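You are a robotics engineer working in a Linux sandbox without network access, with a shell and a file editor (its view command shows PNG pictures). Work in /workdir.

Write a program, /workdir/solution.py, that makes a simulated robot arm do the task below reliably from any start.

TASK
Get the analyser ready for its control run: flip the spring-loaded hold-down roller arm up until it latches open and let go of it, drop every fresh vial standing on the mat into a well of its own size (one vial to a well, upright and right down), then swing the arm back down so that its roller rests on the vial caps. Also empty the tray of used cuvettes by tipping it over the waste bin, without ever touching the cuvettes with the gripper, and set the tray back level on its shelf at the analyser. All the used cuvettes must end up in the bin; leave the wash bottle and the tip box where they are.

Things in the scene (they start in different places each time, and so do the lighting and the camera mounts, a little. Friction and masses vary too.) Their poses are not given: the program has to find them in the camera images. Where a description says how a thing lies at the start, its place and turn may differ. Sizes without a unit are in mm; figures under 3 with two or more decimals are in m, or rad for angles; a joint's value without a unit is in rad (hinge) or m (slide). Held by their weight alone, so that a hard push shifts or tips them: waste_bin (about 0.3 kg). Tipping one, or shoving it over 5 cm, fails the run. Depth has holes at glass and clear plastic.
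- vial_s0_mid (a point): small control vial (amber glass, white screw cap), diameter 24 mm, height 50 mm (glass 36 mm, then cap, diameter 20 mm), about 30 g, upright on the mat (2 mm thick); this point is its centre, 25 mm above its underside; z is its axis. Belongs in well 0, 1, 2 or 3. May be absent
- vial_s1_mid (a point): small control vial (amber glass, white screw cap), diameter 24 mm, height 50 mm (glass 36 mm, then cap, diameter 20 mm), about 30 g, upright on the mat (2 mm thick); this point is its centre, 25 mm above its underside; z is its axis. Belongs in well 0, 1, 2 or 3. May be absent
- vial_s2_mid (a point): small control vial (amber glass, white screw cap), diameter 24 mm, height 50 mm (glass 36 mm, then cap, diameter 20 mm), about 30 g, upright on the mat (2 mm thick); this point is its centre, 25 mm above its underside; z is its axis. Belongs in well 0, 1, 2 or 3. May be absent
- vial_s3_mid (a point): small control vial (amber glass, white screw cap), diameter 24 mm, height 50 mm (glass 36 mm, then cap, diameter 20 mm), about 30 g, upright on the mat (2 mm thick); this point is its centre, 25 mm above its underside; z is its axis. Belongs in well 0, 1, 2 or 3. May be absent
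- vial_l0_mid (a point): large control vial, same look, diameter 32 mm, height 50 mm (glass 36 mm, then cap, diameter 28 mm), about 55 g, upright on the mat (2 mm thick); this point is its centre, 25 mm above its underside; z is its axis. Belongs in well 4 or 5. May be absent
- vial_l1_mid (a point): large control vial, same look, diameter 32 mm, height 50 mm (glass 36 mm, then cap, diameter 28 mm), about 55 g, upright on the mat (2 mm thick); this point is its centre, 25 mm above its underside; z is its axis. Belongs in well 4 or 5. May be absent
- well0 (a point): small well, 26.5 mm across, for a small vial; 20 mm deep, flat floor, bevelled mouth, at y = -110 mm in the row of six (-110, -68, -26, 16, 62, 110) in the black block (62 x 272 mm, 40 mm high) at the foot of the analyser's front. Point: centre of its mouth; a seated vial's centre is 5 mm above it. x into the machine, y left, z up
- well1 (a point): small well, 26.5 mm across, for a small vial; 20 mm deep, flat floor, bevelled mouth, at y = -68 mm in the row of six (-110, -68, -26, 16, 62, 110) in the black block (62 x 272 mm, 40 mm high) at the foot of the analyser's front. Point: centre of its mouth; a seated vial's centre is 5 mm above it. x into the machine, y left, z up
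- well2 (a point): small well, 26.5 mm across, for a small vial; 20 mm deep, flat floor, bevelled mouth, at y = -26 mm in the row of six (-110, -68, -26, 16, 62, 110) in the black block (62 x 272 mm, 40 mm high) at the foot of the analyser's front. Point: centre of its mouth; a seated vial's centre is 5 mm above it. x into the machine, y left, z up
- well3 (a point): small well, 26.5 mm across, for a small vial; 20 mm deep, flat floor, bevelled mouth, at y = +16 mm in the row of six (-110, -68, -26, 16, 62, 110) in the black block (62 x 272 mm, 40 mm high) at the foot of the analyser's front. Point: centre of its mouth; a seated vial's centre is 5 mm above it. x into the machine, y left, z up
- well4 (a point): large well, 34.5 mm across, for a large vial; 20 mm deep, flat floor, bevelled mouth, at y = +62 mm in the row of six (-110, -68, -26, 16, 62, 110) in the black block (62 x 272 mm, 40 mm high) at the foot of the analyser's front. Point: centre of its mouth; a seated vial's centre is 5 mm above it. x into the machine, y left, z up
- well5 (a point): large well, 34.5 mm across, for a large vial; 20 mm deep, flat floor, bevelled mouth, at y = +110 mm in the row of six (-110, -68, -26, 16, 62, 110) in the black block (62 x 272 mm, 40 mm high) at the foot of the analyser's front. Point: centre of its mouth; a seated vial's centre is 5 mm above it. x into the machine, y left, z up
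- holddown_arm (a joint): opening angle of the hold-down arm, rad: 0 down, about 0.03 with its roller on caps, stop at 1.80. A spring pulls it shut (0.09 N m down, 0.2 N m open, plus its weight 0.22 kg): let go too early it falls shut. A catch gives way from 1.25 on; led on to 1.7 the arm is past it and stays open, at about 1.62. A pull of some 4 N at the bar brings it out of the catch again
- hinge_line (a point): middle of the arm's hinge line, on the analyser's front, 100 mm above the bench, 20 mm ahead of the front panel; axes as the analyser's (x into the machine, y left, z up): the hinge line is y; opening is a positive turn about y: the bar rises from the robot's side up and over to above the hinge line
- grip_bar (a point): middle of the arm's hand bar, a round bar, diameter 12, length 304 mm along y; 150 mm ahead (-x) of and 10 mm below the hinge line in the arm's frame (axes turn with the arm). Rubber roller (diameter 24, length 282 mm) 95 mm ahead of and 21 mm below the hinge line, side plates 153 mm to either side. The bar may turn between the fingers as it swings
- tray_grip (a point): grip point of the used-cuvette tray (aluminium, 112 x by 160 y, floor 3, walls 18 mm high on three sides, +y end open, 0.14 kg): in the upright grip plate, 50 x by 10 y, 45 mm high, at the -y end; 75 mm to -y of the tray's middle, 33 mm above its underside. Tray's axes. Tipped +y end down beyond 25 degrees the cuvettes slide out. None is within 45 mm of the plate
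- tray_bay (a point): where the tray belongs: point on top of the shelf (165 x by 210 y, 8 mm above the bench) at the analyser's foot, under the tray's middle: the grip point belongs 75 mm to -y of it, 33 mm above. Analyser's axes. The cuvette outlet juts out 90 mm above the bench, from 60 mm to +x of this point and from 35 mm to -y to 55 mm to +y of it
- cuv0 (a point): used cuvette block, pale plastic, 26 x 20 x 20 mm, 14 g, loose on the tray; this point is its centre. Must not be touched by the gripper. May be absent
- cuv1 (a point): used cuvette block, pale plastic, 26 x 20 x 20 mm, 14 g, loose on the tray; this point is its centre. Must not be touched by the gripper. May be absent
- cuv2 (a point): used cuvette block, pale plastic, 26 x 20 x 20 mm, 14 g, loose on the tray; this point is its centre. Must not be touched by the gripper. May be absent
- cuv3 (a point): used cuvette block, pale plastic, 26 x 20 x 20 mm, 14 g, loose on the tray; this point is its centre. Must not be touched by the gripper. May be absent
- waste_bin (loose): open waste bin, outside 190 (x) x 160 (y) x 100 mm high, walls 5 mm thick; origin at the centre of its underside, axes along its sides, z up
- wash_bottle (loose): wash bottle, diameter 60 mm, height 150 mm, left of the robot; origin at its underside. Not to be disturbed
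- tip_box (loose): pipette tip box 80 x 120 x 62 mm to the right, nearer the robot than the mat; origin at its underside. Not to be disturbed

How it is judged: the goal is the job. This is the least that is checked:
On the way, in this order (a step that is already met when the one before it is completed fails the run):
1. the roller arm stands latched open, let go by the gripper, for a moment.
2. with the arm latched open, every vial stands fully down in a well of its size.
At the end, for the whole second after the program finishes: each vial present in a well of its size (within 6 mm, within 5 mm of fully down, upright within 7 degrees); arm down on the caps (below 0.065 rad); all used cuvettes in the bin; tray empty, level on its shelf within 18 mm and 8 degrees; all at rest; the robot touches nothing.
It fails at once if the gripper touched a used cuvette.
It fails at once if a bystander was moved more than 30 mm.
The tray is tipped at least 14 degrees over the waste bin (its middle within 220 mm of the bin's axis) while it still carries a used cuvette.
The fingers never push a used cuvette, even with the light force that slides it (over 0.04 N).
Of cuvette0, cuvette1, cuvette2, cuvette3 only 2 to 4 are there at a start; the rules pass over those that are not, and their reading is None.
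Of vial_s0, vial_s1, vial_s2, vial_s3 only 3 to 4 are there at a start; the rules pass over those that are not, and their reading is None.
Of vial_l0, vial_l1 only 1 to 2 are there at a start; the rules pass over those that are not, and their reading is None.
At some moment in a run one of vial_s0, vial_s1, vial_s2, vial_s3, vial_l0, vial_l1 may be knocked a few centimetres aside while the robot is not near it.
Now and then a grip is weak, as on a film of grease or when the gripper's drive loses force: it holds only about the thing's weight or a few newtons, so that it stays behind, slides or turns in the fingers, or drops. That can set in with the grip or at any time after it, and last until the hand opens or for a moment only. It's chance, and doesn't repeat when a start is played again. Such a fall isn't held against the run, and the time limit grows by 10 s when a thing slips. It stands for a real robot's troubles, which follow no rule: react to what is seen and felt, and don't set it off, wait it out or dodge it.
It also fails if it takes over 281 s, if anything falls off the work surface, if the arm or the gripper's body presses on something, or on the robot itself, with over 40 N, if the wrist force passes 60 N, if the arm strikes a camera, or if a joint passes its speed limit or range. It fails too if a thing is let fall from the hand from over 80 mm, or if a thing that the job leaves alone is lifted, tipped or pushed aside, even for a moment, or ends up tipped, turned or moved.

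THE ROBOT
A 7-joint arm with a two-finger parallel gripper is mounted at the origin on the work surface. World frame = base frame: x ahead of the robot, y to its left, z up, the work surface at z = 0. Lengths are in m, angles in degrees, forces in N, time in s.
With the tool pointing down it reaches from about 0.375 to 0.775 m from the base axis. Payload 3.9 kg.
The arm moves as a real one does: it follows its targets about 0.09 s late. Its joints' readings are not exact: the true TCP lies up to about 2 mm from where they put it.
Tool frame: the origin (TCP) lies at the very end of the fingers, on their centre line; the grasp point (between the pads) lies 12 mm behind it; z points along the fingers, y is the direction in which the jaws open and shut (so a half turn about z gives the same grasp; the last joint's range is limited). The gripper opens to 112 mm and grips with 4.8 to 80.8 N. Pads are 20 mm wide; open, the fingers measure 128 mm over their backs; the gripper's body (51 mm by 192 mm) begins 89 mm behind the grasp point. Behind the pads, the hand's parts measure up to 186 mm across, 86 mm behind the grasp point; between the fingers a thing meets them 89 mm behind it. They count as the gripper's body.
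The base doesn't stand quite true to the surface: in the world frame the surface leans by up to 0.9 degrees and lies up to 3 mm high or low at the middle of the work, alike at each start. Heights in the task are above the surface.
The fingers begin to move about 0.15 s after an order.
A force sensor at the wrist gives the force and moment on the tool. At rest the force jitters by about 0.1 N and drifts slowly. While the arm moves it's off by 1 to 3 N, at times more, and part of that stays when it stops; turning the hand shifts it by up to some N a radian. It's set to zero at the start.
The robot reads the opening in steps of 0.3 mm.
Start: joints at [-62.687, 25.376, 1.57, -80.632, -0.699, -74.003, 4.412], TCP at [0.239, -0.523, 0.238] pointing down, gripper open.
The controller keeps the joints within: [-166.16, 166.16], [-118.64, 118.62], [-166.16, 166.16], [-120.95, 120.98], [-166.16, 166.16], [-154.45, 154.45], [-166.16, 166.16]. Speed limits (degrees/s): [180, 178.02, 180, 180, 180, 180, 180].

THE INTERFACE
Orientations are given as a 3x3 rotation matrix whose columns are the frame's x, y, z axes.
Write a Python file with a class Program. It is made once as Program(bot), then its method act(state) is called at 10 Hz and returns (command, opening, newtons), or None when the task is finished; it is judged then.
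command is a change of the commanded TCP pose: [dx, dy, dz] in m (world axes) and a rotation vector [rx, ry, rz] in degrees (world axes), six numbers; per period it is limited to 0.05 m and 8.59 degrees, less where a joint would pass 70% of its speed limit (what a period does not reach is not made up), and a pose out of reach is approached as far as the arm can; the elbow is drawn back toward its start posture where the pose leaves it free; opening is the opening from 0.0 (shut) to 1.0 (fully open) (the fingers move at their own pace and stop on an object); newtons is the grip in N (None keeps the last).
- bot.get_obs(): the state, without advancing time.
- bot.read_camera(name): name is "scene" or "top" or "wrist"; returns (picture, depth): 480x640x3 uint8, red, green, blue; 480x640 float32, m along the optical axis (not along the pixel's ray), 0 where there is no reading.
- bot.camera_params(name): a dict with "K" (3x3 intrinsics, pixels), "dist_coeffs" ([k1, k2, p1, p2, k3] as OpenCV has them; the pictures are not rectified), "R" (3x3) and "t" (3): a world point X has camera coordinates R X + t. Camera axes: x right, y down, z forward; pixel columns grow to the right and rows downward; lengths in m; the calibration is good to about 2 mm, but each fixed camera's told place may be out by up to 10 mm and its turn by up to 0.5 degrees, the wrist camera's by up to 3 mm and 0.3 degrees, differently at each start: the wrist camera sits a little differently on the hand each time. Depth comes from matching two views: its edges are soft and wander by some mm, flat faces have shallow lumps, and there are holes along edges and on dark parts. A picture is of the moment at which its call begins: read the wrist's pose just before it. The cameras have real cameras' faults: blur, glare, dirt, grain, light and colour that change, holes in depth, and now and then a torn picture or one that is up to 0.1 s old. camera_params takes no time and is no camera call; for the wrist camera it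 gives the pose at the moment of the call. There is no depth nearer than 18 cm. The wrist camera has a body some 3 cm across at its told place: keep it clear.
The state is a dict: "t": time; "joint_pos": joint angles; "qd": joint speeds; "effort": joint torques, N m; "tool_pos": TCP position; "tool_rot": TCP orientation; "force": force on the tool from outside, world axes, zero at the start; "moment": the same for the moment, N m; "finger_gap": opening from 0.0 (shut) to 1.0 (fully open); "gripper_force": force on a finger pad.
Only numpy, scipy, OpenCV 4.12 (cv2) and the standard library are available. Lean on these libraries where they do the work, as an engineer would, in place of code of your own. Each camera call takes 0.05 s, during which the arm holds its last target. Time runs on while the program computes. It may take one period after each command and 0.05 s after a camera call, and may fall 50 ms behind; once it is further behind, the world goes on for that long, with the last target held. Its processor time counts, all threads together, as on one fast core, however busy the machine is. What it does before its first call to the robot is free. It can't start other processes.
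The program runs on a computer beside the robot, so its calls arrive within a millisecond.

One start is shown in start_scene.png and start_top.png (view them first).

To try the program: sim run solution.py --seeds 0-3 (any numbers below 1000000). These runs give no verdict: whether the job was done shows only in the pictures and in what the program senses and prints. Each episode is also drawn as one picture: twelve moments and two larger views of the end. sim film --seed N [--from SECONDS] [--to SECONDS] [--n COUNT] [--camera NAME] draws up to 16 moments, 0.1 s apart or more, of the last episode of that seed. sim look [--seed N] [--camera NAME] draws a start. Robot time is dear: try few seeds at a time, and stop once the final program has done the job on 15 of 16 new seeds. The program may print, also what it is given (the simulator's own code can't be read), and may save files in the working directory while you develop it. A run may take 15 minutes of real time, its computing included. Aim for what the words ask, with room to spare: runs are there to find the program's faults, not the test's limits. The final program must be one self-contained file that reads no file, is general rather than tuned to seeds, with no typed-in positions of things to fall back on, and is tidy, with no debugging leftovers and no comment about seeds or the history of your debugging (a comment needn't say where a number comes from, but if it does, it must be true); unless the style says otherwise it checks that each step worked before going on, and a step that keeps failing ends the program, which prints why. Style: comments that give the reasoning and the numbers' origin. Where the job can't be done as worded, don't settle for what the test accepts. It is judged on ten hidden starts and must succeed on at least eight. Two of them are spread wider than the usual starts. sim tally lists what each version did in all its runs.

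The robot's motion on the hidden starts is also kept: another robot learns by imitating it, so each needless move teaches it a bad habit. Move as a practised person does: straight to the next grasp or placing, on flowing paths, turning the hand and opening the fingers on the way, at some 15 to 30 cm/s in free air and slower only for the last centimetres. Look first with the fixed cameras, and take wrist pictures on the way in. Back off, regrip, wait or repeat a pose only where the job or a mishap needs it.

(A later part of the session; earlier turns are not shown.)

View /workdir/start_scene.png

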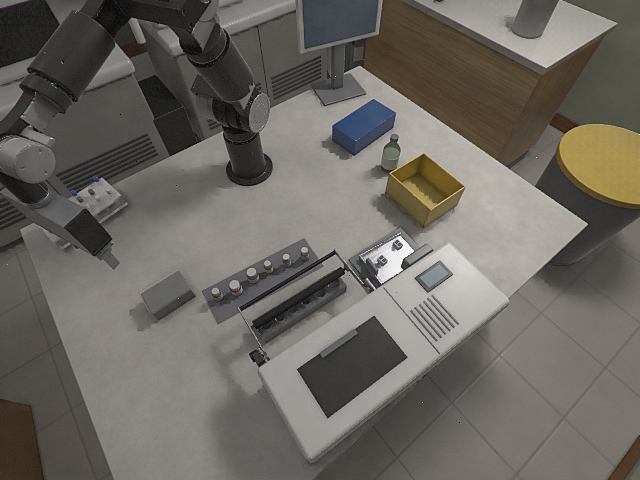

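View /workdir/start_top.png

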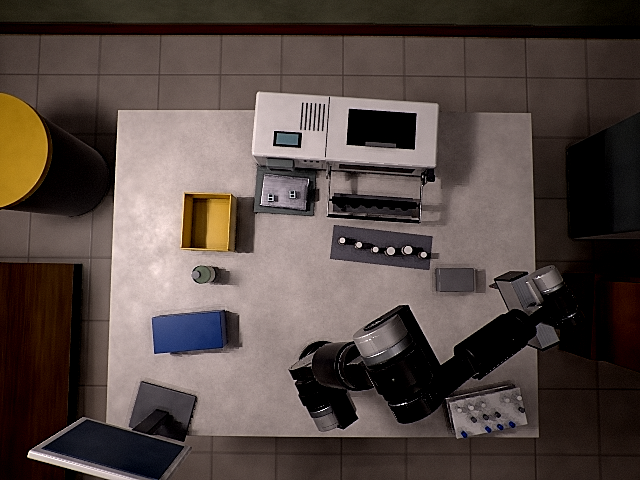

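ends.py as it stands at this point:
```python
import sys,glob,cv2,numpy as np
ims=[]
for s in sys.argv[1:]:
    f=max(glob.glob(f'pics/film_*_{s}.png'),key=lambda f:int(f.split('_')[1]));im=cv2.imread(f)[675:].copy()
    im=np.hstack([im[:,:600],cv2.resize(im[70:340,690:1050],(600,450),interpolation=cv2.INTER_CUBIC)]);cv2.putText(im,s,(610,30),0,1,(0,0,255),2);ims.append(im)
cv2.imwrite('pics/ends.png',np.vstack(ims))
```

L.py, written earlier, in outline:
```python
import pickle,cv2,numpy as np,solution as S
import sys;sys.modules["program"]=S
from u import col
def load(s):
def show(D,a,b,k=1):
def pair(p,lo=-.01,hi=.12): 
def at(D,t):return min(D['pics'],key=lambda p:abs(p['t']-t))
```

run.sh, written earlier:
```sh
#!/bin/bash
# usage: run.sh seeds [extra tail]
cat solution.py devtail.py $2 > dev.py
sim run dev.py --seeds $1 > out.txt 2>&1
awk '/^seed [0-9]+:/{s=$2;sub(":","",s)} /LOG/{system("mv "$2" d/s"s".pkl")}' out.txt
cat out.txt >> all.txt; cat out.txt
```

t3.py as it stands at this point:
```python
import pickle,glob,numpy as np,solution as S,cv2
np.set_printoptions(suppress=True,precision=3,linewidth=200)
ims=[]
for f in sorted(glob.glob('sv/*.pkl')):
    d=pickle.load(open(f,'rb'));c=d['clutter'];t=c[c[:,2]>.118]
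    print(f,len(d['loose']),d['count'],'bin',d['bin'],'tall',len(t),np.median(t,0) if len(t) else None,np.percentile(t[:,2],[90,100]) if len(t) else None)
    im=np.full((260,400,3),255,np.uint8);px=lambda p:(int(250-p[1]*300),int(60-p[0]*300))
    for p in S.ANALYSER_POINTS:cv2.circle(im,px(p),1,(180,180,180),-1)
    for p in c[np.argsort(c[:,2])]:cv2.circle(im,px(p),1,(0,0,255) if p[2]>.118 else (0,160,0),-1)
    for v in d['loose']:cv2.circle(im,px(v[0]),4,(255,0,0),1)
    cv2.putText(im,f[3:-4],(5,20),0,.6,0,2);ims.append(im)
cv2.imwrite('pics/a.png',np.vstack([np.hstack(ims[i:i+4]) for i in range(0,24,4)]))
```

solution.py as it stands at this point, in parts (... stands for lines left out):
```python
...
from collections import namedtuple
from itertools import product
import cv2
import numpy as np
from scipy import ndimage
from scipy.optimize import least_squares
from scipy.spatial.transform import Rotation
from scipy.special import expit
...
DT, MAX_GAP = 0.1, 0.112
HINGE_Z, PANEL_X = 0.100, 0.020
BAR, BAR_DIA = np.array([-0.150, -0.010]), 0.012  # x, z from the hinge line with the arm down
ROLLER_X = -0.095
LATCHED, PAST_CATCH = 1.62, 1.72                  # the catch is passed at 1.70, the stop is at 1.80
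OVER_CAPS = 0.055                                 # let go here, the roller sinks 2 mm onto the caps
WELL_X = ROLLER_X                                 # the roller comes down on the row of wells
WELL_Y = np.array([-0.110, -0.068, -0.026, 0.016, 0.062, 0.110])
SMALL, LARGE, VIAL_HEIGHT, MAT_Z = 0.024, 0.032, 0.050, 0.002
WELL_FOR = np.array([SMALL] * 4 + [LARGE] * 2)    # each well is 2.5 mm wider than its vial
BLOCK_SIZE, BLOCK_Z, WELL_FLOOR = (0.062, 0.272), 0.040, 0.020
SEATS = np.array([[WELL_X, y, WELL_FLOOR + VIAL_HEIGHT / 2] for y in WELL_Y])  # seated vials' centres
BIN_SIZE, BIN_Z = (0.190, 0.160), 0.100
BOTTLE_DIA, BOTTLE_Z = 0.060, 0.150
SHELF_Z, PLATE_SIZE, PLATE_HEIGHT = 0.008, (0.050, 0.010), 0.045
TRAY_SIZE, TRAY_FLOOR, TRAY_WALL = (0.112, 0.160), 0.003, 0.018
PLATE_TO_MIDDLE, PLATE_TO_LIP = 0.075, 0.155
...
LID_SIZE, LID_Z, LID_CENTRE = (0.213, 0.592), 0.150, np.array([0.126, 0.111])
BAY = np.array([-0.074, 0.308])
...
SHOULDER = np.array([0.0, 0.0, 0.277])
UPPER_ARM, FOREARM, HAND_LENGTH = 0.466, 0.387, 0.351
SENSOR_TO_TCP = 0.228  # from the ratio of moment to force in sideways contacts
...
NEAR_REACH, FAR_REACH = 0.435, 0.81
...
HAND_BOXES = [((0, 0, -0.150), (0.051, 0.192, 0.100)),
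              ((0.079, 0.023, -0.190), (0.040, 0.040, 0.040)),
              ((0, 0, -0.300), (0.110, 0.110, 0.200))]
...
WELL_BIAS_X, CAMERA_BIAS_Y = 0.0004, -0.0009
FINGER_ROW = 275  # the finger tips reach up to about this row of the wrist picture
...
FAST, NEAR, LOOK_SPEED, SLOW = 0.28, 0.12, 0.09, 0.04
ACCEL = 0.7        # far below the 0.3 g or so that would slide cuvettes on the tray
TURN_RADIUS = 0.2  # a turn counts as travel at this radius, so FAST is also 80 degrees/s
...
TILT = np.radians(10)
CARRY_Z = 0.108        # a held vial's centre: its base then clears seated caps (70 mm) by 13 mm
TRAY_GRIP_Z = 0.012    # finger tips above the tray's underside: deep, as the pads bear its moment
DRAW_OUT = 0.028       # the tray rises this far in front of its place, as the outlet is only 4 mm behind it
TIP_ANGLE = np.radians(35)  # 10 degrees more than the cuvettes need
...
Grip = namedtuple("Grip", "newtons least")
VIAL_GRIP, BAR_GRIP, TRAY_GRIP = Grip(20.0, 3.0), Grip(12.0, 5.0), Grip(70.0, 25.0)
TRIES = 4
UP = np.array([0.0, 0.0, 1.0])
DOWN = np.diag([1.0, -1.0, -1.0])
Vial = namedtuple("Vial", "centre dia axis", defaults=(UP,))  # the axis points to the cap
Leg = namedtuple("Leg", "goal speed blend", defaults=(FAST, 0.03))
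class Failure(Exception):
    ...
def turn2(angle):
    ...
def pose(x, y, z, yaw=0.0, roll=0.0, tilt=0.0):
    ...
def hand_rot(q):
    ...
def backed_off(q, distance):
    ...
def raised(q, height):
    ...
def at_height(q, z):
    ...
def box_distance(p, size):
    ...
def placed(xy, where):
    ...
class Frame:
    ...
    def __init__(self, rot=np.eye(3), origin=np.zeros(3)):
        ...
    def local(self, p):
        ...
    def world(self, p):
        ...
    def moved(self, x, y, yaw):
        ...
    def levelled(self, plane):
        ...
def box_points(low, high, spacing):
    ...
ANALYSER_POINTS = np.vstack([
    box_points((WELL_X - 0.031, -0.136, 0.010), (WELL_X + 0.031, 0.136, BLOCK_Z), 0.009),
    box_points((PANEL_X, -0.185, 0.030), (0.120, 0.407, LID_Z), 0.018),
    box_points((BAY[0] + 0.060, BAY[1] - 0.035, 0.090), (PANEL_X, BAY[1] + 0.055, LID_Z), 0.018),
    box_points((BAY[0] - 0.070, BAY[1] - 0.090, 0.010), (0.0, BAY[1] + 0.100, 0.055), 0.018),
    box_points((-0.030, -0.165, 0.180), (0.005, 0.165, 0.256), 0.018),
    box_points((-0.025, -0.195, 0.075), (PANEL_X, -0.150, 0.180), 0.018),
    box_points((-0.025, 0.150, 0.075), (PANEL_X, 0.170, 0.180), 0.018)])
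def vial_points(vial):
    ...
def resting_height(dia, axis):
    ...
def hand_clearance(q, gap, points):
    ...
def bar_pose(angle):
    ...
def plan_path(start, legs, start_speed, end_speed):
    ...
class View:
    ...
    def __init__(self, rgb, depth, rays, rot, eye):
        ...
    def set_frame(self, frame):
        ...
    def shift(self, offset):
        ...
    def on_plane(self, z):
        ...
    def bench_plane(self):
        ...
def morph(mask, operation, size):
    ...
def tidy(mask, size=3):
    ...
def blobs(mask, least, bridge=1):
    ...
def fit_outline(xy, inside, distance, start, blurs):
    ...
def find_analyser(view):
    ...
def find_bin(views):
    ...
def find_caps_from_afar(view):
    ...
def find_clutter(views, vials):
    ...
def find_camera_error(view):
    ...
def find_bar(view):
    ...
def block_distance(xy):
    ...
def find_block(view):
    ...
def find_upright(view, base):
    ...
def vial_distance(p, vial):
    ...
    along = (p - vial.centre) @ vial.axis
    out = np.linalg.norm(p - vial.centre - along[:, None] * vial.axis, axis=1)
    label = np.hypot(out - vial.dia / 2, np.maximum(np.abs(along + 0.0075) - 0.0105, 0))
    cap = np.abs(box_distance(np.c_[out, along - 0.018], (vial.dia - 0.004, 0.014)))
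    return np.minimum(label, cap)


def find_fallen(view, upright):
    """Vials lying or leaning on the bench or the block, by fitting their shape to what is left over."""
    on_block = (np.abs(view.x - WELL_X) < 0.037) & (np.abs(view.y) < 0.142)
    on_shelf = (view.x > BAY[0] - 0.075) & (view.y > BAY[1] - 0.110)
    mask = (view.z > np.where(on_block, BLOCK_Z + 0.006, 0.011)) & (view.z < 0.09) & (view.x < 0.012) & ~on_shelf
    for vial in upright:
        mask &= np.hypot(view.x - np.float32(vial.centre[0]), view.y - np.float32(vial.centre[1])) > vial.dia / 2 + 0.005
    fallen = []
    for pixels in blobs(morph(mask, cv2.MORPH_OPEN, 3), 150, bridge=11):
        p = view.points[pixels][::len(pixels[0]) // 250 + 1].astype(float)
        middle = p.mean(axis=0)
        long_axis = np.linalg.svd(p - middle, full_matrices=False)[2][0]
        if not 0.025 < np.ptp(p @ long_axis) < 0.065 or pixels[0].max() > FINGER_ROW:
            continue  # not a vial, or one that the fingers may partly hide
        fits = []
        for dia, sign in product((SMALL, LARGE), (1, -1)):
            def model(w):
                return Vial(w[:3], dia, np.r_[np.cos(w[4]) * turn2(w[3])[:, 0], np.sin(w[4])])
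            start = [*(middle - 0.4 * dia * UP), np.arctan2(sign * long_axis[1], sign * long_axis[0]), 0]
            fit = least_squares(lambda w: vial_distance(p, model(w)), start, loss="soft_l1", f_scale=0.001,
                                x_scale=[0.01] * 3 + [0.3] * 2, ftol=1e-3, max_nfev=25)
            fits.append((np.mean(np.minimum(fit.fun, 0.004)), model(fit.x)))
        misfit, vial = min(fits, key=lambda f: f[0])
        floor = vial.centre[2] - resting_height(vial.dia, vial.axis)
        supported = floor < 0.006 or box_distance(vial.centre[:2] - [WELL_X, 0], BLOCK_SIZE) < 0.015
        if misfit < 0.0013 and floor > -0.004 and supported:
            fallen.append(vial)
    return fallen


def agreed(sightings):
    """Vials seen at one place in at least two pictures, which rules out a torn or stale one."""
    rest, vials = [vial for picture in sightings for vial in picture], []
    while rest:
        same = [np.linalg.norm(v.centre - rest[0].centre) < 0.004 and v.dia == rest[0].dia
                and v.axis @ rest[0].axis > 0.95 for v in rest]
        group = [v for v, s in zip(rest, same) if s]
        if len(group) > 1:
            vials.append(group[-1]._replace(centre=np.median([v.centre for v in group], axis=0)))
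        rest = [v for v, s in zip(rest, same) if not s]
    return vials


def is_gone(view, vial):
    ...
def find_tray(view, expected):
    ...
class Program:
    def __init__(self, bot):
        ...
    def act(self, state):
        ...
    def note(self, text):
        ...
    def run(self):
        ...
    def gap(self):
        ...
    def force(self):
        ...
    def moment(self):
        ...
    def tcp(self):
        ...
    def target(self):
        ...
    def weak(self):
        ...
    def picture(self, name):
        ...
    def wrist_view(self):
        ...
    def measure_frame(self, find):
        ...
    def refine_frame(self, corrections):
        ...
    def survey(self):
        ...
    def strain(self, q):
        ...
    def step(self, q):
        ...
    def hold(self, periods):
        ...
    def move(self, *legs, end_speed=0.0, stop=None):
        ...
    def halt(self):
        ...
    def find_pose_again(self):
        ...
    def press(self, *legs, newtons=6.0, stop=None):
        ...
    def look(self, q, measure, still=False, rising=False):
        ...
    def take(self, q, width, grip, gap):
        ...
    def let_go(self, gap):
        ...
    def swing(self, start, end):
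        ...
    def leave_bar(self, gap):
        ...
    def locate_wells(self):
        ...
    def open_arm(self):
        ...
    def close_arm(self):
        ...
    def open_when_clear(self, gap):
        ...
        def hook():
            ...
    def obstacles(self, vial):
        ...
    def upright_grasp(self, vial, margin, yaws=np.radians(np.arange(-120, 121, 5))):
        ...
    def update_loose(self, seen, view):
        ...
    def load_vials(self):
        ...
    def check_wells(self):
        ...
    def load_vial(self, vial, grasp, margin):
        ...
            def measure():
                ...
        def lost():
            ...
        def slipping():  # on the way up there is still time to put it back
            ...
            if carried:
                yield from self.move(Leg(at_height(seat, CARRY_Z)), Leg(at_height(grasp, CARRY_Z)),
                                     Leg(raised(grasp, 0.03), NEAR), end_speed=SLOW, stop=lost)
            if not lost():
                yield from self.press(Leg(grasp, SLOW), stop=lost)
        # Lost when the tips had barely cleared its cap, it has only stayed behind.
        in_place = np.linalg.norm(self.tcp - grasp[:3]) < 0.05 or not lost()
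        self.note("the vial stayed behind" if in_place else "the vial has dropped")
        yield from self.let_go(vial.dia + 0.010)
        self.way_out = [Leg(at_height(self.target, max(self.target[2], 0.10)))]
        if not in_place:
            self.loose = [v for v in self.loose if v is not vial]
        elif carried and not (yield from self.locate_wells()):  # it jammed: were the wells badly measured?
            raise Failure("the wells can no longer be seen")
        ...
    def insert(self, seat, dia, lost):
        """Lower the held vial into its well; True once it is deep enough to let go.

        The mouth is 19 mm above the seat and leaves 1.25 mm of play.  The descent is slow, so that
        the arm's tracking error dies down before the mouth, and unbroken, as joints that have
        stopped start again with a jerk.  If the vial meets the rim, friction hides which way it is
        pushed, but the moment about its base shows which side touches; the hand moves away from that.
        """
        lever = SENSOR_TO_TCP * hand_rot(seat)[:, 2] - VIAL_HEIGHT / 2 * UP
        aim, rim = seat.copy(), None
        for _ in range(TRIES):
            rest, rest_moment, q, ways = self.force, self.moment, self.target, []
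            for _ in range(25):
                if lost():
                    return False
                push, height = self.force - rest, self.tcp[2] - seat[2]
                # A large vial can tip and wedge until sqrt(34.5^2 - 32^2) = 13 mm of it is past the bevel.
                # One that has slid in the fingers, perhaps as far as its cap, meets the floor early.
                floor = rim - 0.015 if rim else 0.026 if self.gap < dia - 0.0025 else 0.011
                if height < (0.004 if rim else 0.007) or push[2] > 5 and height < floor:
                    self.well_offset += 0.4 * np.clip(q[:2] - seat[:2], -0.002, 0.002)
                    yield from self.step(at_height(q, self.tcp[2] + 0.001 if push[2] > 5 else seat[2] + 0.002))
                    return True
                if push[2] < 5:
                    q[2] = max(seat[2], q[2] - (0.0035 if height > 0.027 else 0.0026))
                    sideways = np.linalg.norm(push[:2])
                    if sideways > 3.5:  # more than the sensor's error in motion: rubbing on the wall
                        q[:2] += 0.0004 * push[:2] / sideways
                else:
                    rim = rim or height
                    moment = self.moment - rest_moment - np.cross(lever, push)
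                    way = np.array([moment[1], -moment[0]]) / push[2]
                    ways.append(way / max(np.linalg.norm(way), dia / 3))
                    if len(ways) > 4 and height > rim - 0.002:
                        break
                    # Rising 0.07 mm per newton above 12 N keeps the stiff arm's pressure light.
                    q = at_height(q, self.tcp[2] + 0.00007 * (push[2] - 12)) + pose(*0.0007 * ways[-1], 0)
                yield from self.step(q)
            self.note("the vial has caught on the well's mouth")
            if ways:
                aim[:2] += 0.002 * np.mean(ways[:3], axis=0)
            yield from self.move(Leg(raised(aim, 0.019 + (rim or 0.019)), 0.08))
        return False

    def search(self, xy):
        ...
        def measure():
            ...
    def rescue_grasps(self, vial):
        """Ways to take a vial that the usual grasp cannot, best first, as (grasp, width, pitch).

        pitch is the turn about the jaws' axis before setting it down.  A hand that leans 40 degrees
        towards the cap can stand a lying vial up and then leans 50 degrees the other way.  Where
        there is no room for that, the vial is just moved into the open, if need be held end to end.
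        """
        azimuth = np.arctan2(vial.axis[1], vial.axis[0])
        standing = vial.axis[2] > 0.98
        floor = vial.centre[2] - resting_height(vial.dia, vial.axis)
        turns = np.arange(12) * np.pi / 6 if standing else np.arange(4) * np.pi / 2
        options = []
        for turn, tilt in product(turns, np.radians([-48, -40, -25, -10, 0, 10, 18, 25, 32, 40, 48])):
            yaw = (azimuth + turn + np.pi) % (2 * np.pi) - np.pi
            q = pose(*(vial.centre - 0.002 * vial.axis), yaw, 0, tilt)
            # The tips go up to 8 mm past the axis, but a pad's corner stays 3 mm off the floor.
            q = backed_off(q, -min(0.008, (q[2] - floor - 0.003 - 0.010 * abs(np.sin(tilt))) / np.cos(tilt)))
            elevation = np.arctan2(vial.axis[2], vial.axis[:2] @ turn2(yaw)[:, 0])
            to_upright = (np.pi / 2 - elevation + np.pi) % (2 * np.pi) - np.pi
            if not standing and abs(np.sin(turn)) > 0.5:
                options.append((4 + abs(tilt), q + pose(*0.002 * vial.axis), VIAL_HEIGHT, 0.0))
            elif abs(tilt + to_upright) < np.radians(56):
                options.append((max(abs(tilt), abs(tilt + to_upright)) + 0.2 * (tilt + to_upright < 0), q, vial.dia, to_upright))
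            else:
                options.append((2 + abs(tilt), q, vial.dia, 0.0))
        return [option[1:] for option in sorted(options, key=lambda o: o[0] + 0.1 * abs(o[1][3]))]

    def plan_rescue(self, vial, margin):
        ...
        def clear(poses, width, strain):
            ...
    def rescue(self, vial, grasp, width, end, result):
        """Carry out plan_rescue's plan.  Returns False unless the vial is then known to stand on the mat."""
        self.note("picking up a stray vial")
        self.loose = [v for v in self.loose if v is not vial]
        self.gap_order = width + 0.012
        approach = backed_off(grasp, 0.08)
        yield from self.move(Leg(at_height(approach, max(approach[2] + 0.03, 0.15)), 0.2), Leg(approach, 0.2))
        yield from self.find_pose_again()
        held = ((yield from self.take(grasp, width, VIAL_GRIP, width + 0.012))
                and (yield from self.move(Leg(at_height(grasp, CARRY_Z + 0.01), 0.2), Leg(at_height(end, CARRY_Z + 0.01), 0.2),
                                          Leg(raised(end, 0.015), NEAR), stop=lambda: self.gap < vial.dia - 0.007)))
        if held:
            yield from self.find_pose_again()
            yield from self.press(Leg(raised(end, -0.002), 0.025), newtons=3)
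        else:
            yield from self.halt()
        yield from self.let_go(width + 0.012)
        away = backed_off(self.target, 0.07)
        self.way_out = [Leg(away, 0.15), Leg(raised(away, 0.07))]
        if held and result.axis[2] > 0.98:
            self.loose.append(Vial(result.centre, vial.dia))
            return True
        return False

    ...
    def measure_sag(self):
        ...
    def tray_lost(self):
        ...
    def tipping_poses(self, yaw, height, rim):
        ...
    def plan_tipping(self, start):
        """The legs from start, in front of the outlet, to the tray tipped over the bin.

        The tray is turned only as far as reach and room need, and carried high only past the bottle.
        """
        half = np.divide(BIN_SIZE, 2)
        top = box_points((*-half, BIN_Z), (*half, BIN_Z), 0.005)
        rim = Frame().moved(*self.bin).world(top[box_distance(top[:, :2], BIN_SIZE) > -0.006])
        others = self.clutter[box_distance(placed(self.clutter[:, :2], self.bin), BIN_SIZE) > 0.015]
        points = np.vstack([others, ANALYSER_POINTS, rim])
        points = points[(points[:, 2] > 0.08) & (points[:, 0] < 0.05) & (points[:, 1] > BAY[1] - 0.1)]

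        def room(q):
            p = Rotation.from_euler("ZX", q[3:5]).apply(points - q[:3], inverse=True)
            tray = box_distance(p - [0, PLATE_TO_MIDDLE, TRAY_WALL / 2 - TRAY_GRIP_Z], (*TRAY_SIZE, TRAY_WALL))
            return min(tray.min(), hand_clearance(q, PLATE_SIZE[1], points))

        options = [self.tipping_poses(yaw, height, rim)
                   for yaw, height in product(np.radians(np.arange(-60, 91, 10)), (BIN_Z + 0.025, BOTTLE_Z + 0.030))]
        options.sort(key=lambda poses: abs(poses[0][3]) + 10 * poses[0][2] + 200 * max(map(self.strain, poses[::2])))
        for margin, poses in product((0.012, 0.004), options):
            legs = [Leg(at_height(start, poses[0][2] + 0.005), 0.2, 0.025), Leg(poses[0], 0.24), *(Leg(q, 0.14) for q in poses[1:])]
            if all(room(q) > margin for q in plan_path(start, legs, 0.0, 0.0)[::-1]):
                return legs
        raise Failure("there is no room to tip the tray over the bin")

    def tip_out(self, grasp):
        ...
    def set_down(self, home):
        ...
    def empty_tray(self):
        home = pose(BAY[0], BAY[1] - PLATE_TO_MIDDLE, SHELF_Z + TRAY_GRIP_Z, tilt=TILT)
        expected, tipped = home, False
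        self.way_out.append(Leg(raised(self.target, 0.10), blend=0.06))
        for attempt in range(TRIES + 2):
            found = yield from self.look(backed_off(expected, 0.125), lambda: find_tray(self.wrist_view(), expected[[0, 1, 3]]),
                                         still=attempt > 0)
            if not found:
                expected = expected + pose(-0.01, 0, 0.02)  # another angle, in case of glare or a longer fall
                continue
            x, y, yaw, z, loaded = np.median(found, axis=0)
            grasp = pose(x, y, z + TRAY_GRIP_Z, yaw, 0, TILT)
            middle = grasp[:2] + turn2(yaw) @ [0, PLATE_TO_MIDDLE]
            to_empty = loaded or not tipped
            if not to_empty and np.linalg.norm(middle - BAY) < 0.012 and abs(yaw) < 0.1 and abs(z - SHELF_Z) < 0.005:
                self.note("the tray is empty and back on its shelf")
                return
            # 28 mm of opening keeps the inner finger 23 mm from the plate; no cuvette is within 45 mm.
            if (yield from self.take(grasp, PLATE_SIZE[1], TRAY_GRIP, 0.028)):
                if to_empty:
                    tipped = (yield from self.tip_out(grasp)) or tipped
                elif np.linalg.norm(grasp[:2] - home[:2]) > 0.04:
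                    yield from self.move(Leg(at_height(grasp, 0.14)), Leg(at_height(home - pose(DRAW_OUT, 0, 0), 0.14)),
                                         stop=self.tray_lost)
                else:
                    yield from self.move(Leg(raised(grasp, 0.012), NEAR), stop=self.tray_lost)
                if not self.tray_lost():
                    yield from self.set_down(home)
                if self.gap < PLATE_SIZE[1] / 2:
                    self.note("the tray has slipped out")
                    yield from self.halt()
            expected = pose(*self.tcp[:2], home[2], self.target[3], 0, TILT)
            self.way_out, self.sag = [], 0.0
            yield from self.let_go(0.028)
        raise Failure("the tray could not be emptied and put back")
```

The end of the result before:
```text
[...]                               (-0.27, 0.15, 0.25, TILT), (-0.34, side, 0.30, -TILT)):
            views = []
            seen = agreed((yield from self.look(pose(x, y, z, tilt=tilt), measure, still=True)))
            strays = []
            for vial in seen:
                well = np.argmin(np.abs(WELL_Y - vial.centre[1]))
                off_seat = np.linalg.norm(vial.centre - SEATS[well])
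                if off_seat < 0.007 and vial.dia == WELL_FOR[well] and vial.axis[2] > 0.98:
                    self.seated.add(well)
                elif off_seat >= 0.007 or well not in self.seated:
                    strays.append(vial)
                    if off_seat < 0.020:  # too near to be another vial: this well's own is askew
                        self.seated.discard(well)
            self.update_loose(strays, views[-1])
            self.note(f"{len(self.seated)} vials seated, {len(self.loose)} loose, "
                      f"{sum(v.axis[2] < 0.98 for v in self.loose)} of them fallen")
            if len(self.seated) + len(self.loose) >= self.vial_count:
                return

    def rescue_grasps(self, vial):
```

```bash
cd /workdir && cat > e9.py <<'E'
exec(open('ed.py').read())
rep('''                options.append((max(abs(tilt), abs(tilt + to_upright)) + 0.2 * (tilt + to_upright < 0), q, vial.dia, to_upright))
''','''                cost = max(abs(tilt), abs(tilt + to_upright)) + 0.2 * (tilt + to_upright < 0)
                options.append((cost, q, vial.dia, to_upright))
''')
rep('''        held = ((yield from self.take(grasp, width, VIAL_GRIP, width + 0.012))
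                and (yield from self.move(Leg(at_height(grasp, CARRY_Z + 0.01), 0.2), Leg(at_height(end, CARRY_Z + 0.01), 0.2),
                                          Leg(raised(end, 0.015), NEAR), stop=lambda: self.gap < vial.dia - 0.007)))
''','''        carry = [Leg(at_height(q, CARRY_Z + 0.01), 0.2) for q in (grasp, end)] + [Leg(raised(end, 0.015), NEAR)]
        held = ((yield from self.take(grasp, width, VIAL_GRIP, width + 0.012))
                and (yield from self.move(*carry, stop=lambda: self.gap < vial.dia - 0.007)))
''')
rep('''            legs = [Leg(at_height(start, poses[0][2] + 0.005), 0.2, 0.025), Leg(poses[0], 0.24), *(Leg(q, 0.14) for q in poses[1:])]
''','''            legs = [Leg(at_height(start, poses[0][2] + 0.005), 0.2, 0.025), Leg(poses[0], 0.24)]
            legs += [Leg(q, 0.14) for q in poses[1:]]
''')
rep('''            found = yield from self.look(backed_off(expected, 0.125), lambda: find_tray(self.wrist_view(), expected[[0, 1, 3]]),
                                         still=attempt > 0)
''','''            found = yield from self.look(backed_off(expected, 0.125),
                                         lambda: find_tray(self.wrist_view(), expected[[0, 1, 3]]), still=attempt > 0)
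''')
rep('''        self.note("the vial stayed behind" if in_place else''','''        self.note("the vial is still in its place" if in_place else''')
rep('''                floor = rim - 0.015 if rim else 0.026 if self.gap < dia - 0.0025 else 0.011
''','''                floor = rim - 0.015 if rim else (0.026 if self.gap < dia - 0.0025 else 0.011)
''')
rep("        aim, rim = seat.copy(), None\n","        aim, rim = seat.copy(), None  # rim: the height over the seat at which the vial first touched\n")
save()
E
python3 e9.py; cat > exp9.py <<'E'
_Q=Program
class Program(_Q):
    did=False
    def insert(s,seat,dia,lost):
        if not s.did and len(s.loose)==1:
            s.did=True; print('INJECT early release',dia)
            yield from s.move(Leg(raised(seat,.022)+pose(-.002,0,0),SLOW)); yield from s.press(Leg(raised(seat,.012)+pose(.004,0,0),.02),newtons=25)
            yield from s.move(Leg(s.target+pose(.012,0,0),.03))
            return True
        return (yield from super().insert(seat,dia,lost))
    def close_arm(s):
        raise Failure('enough')
        yield
E
./run.sh 40,43 exp9.py;python3 ends.py 40 43
```

View /workdir/pics/ends.png

```text
seed 40: ran (45.63 s, 0.18 s of it while the program computed)
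  peaks (forces smoothed over 0.04 s; joint_speed as a share of its limit): {'wrist_N': 11.45, 'joint_speed': 0.51}
  printed:
    LOG d/r52172517.pkl
      0.0 s  found the analyser, the bin and 4 vials
      9.0 s  the arm is latched open
     14.6 s  vial in well 2
     20.8 s  vial in well 4
     27.1 s  vial in well 0
    INJECT early release 0.024
     33.7 s  vial in well 1
     35.1 s  a vial does not stand properly in its well
     36.6 s  3 vials seated, 0 loose, 0 of them fallen
     38.1 s  3 vials seated, 0 loose, 0 of them fallen
     40.1 s  3 vials seated, 0 loose, 0 of them fallen
     42.5 s  3 vials seated, 0 loose, 0 of them fallen
     44.3 s  3 vials seated, 0 loose, 0 of them fallen
     44.3 s  stopped: only 3 of 4 vials could be put in their wells
seed 43: ran (44.87 s, 0.12 s of it while the program computed)
  peaks (forces smoothed over 0.04 s; joint_speed as a share of its limit): {'wrist_N': 9.77, 'joint_speed': 0.48}
  printed:
    LOG d/r52161508.pkl
      0.0 s  found the analyser, the bin and 4 vials
      8.8 s  the arm is latched open
     13.6 s  vial in well 3
     19.2 s  vial in well 1
     25.6 s  vial in well 5
    INJECT early release 0.024
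     33.1 s  vial in well 2
     34.5 s  a vial does not stand properly in its well
     36.0 s  3 vials seated, 0 loose, 0 of them fallen
     37.4 s  3 vials seated, 0 loose, 0 of them fallen
     39.1 s  3 vials seated, 0 loose, 0 of them fallen
     41.7 s  3 vials seated, 0 loose, 0 of them fallen
     43.5 s  3 vials seated, 0 loose, 0 of them fallen
     43.5 s  stopped: only 3 of 4 vials could be put in their wells
seed 40 drawn, picture: /workdir/pics/film_82_40.png
seed 43 drawn, picture: /workdir/pics/film_82_43.png
2 run
```

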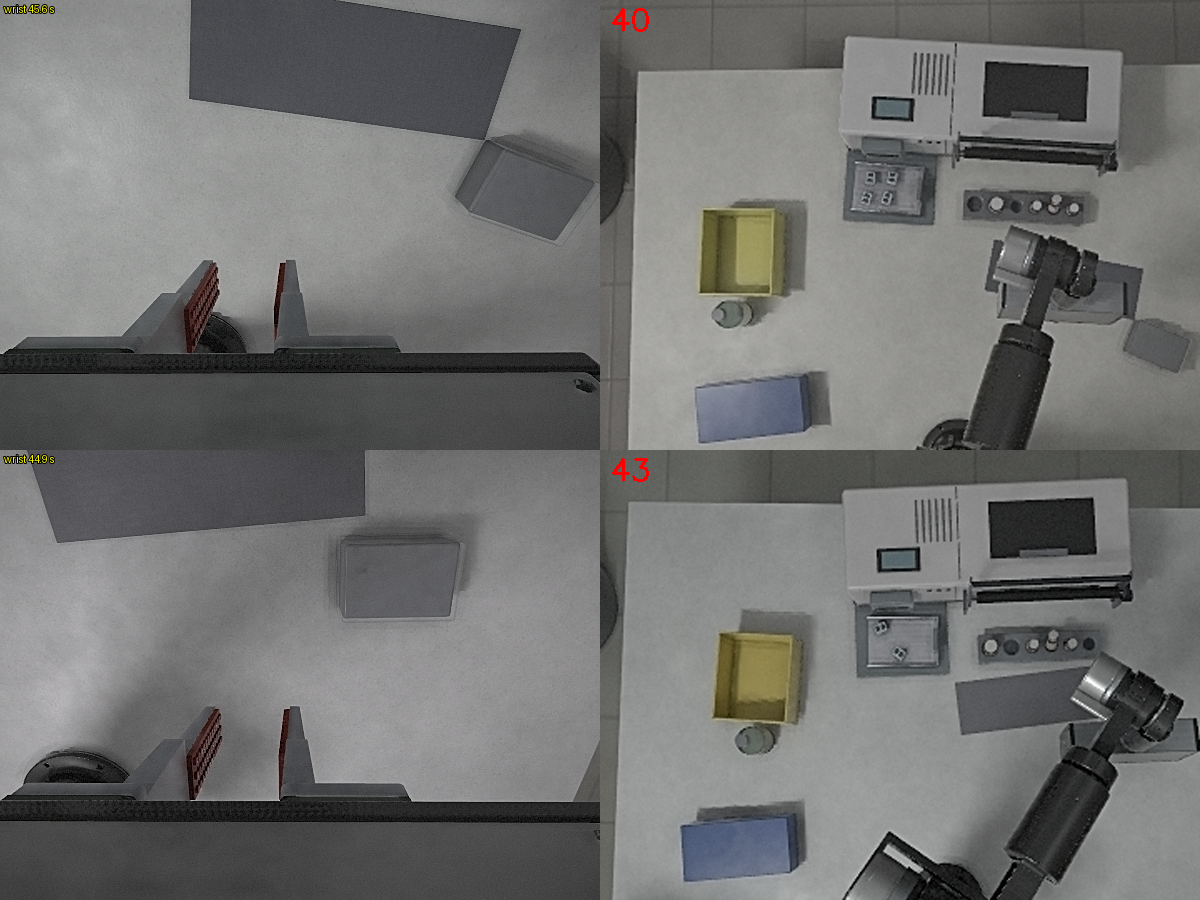

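```bash
cd /workdir && cat > t5.py <<'E'
from L import *
import re,time
src=open('solution.py').read()
f=src[src.index('def find_fallen'):src.index('def agreed')].replace("        if not 0.025 <","        print('   blob',len(pixels[0]),middle,long_axis,np.ptp(p@long_axis),pixels[0].max())\n        if not 0.025 <").replace("        if misfit < 0.0013","        print('     fit',round(misfit*1e3,2),vial,floor)\n        if misfit < 0.0013")
exec(f,S.__dict__)
ims=[]
for s,T in((40,(36.6,38.1)),(43,(36.0,37.4))):
    D=load(s)
    for t in T:
      for dt in (0,.15):
        p=at(D,t-dt);v=p['v'];z=v.z[::4,::4];z=z[abs(z)<.016];v.shift(-S.UP.astype('f4')*np.percentile(z,30))
        up=[x for b in (S.MAT_Z,S.WELL_FLOOR,S.BLOCK_Z) for x in S.find_upright(v,b) if (b!=S.MAT_Z)==(S.box_distance(x.centre[:2]-[S.WELL_X,0],S.BLOCK_SIZE)<0)]
        print(s,p['t'],[x.centre for x in up]);print(S.find_fallen(v,up))
      ims.append(pair(p,.03,.09)[:330])
cv2.imwrite('pics/a.png',np.vstack(ims))
E
python3 t5.py
```

View /workdir/pics/a.png

```text
40 36.575 [array([-0.0953,  0.0632,  0.045 ]), array([-0.0939, -0.0259,  0.045 ]), array([-0.0959, -0.1097,  0.045 ])]
   blob 1560 [-0.3647 -0.2598  0.0302] [-0.9404  0.337  -0.0464] 0.07519004849577815 377
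   blob 891 [-0.0873 -0.0672  0.0695] [-0.5844  0.0671 -0.8087] 0.04420528140785755 74
     fit 2.05 Vial(centre=array([-0.0862, -0.066 ,  0.0638]), dia=0.032, axis=array([-0.9857, -0.1605, -0.0507])) 0.04654120262740653
[]
40 36.425 [array([-0.0954,  0.0628,  0.045 ]), array([-0.0943, -0.026 ,  0.045 ]), array([-0.0957, -0.1089,  0.045 ])]
   blob 1589 [-0.3647 -0.2596  0.0303] [-0.9382  0.3408 -0.0604] 0.07599283205423576 377
   blob 909 [-0.0868 -0.0679  0.0694] [-0.5813  0.0247 -0.8133] 0.04542665578386419 75
     fit 2.07 Vial(centre=array([-0.0859, -0.0685,  0.0633]), dia=0.032, axis=array([-0.9847, -0.1625, -0.0636])) 0.04575471634885945
[]
40 38.0833 [array([-0.0953,  0.0621,  0.045 ]), array([-0.0942, -0.0265,  0.045 ]), array([-0.0954, -0.1091,  0.045 ])]
   blob 887 [-0.085  -0.0679  0.0715] [-0.6401  0.0805 -0.764 ] 0.04464471717848803 203
     fit 1.85 Vial(centre=array([-0.0862, -0.0667,  0.0632]), dia=0.032, axis=array([-0.989 ,  0.1473, -0.016 ])) 0.04680182166544007
   blob 344 [-0.0179  0.1603  0.0828] [-0.0634  0.4503 -0.8906] 0.06141702238445636 93
     fit 0.84 Vial(centre=array([-0.0143,  0.1743,  0.0755]), dia=0.032, axis=array([ 0.0854, -0.0603, -0.9945])) 0.04895384361523636
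[]
40 37.9333 [array([-0.0953,  0.0624,  0.045 ]), array([-0.0942, -0.0268,  0.045 ]), array([-0.0954, -0.1092,  0.045 ])]
   blob 866 [-0.085  -0.0681  0.0719] [-0.6405  0.0606 -0.7656] 0.04588676412408897 203
     fit 1.82 Vial(centre=array([-0.086 , -0.0675,  0.0636]), dia=0.032, axis=array([-0.9846,  0.1744, -0.0088])) 0.047369045048955206
   blob 339 [-0.0172  0.1605  0.0816] [-0.0548 -0.485   0.8728] 0.07270703630959327 92
[]
43 35.95 [array([-0.0934,  0.1095,  0.045 ]), array([-0.0929,  0.0153,  0.045 ]), array([-0.0944, -0.0691,  0.045 ])]
   blob 971 [-0.0866 -0.0272  0.0694] [-0.653   0.0096 -0.7573] 0.04491984775406244 68
     fit 2.04 Vial(centre=array([-0.0845, -0.0243,  0.0638]), dia=0.032, axis=array([-0.9742,  0.2252,  0.0171])) 0.04733774061576123
   blob 530 [-0.2835 -0.1837  0.0254] [-0.171   0.9853 -0.005 ] 0.12018585521569836 298
[]
43 35.8 [array([-0.0935,  0.1093,  0.045 ]), array([-0.0947, -0.0691,  0.045 ]), array([-0.0931,  0.0152,  0.045 ])]
   blob 1038 [-0.0867 -0.0274  0.068 ] [-0.6292 -0.0088 -0.7772] 0.04446106389801088 67
     fit 1.64 Vial(centre=array([-0.0804, -0.026 ,  0.0644]), dia=0.024, axis=array([-0.6627, -0.0245, -0.7485])) 0.037702066245634
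   blob 622 [-0.2918 -0.1748  0.0258] [-0.3966  0.9175 -0.0308] 0.13265381327616318 322
[]
43 37.4 [array([-0.0941,  0.1095,  0.045 ]), array([-0.0929,  0.0154,  0.045 ]), array([-0.0946, -0.0686,  0.045 ])]
   blob 991 [-0.0847 -0.0281  0.07  ] [-0.6428 -0.073  -0.7625] 0.04536137608783719 201
     fit 1.93 Vial(centre=array([-0.0855, -0.0252,  0.0638]), dia=0.032, axis=array([-0.966 , -0.2583,  0.0106])) 0.047549114610181686
[]
43 37.25 [array([-0.0938,  0.1095,  0.045 ]), array([-0.0931,  0.0156,  0.045 ]), array([-0.0949, -0.0688,  0.045 ])]
   blob 972 [-0.0849 -0.0282  0.0702] [-0.6461 -0.0656 -0.7604] 0.045649288045383464 200
     fit 1.9 Vial(centre=array([-0.0851, -0.0264,  0.0634]), dia=0.032, axis=array([-0.959 , -0.2834, -0.01  ])) 0.04715443201570936
[]
```

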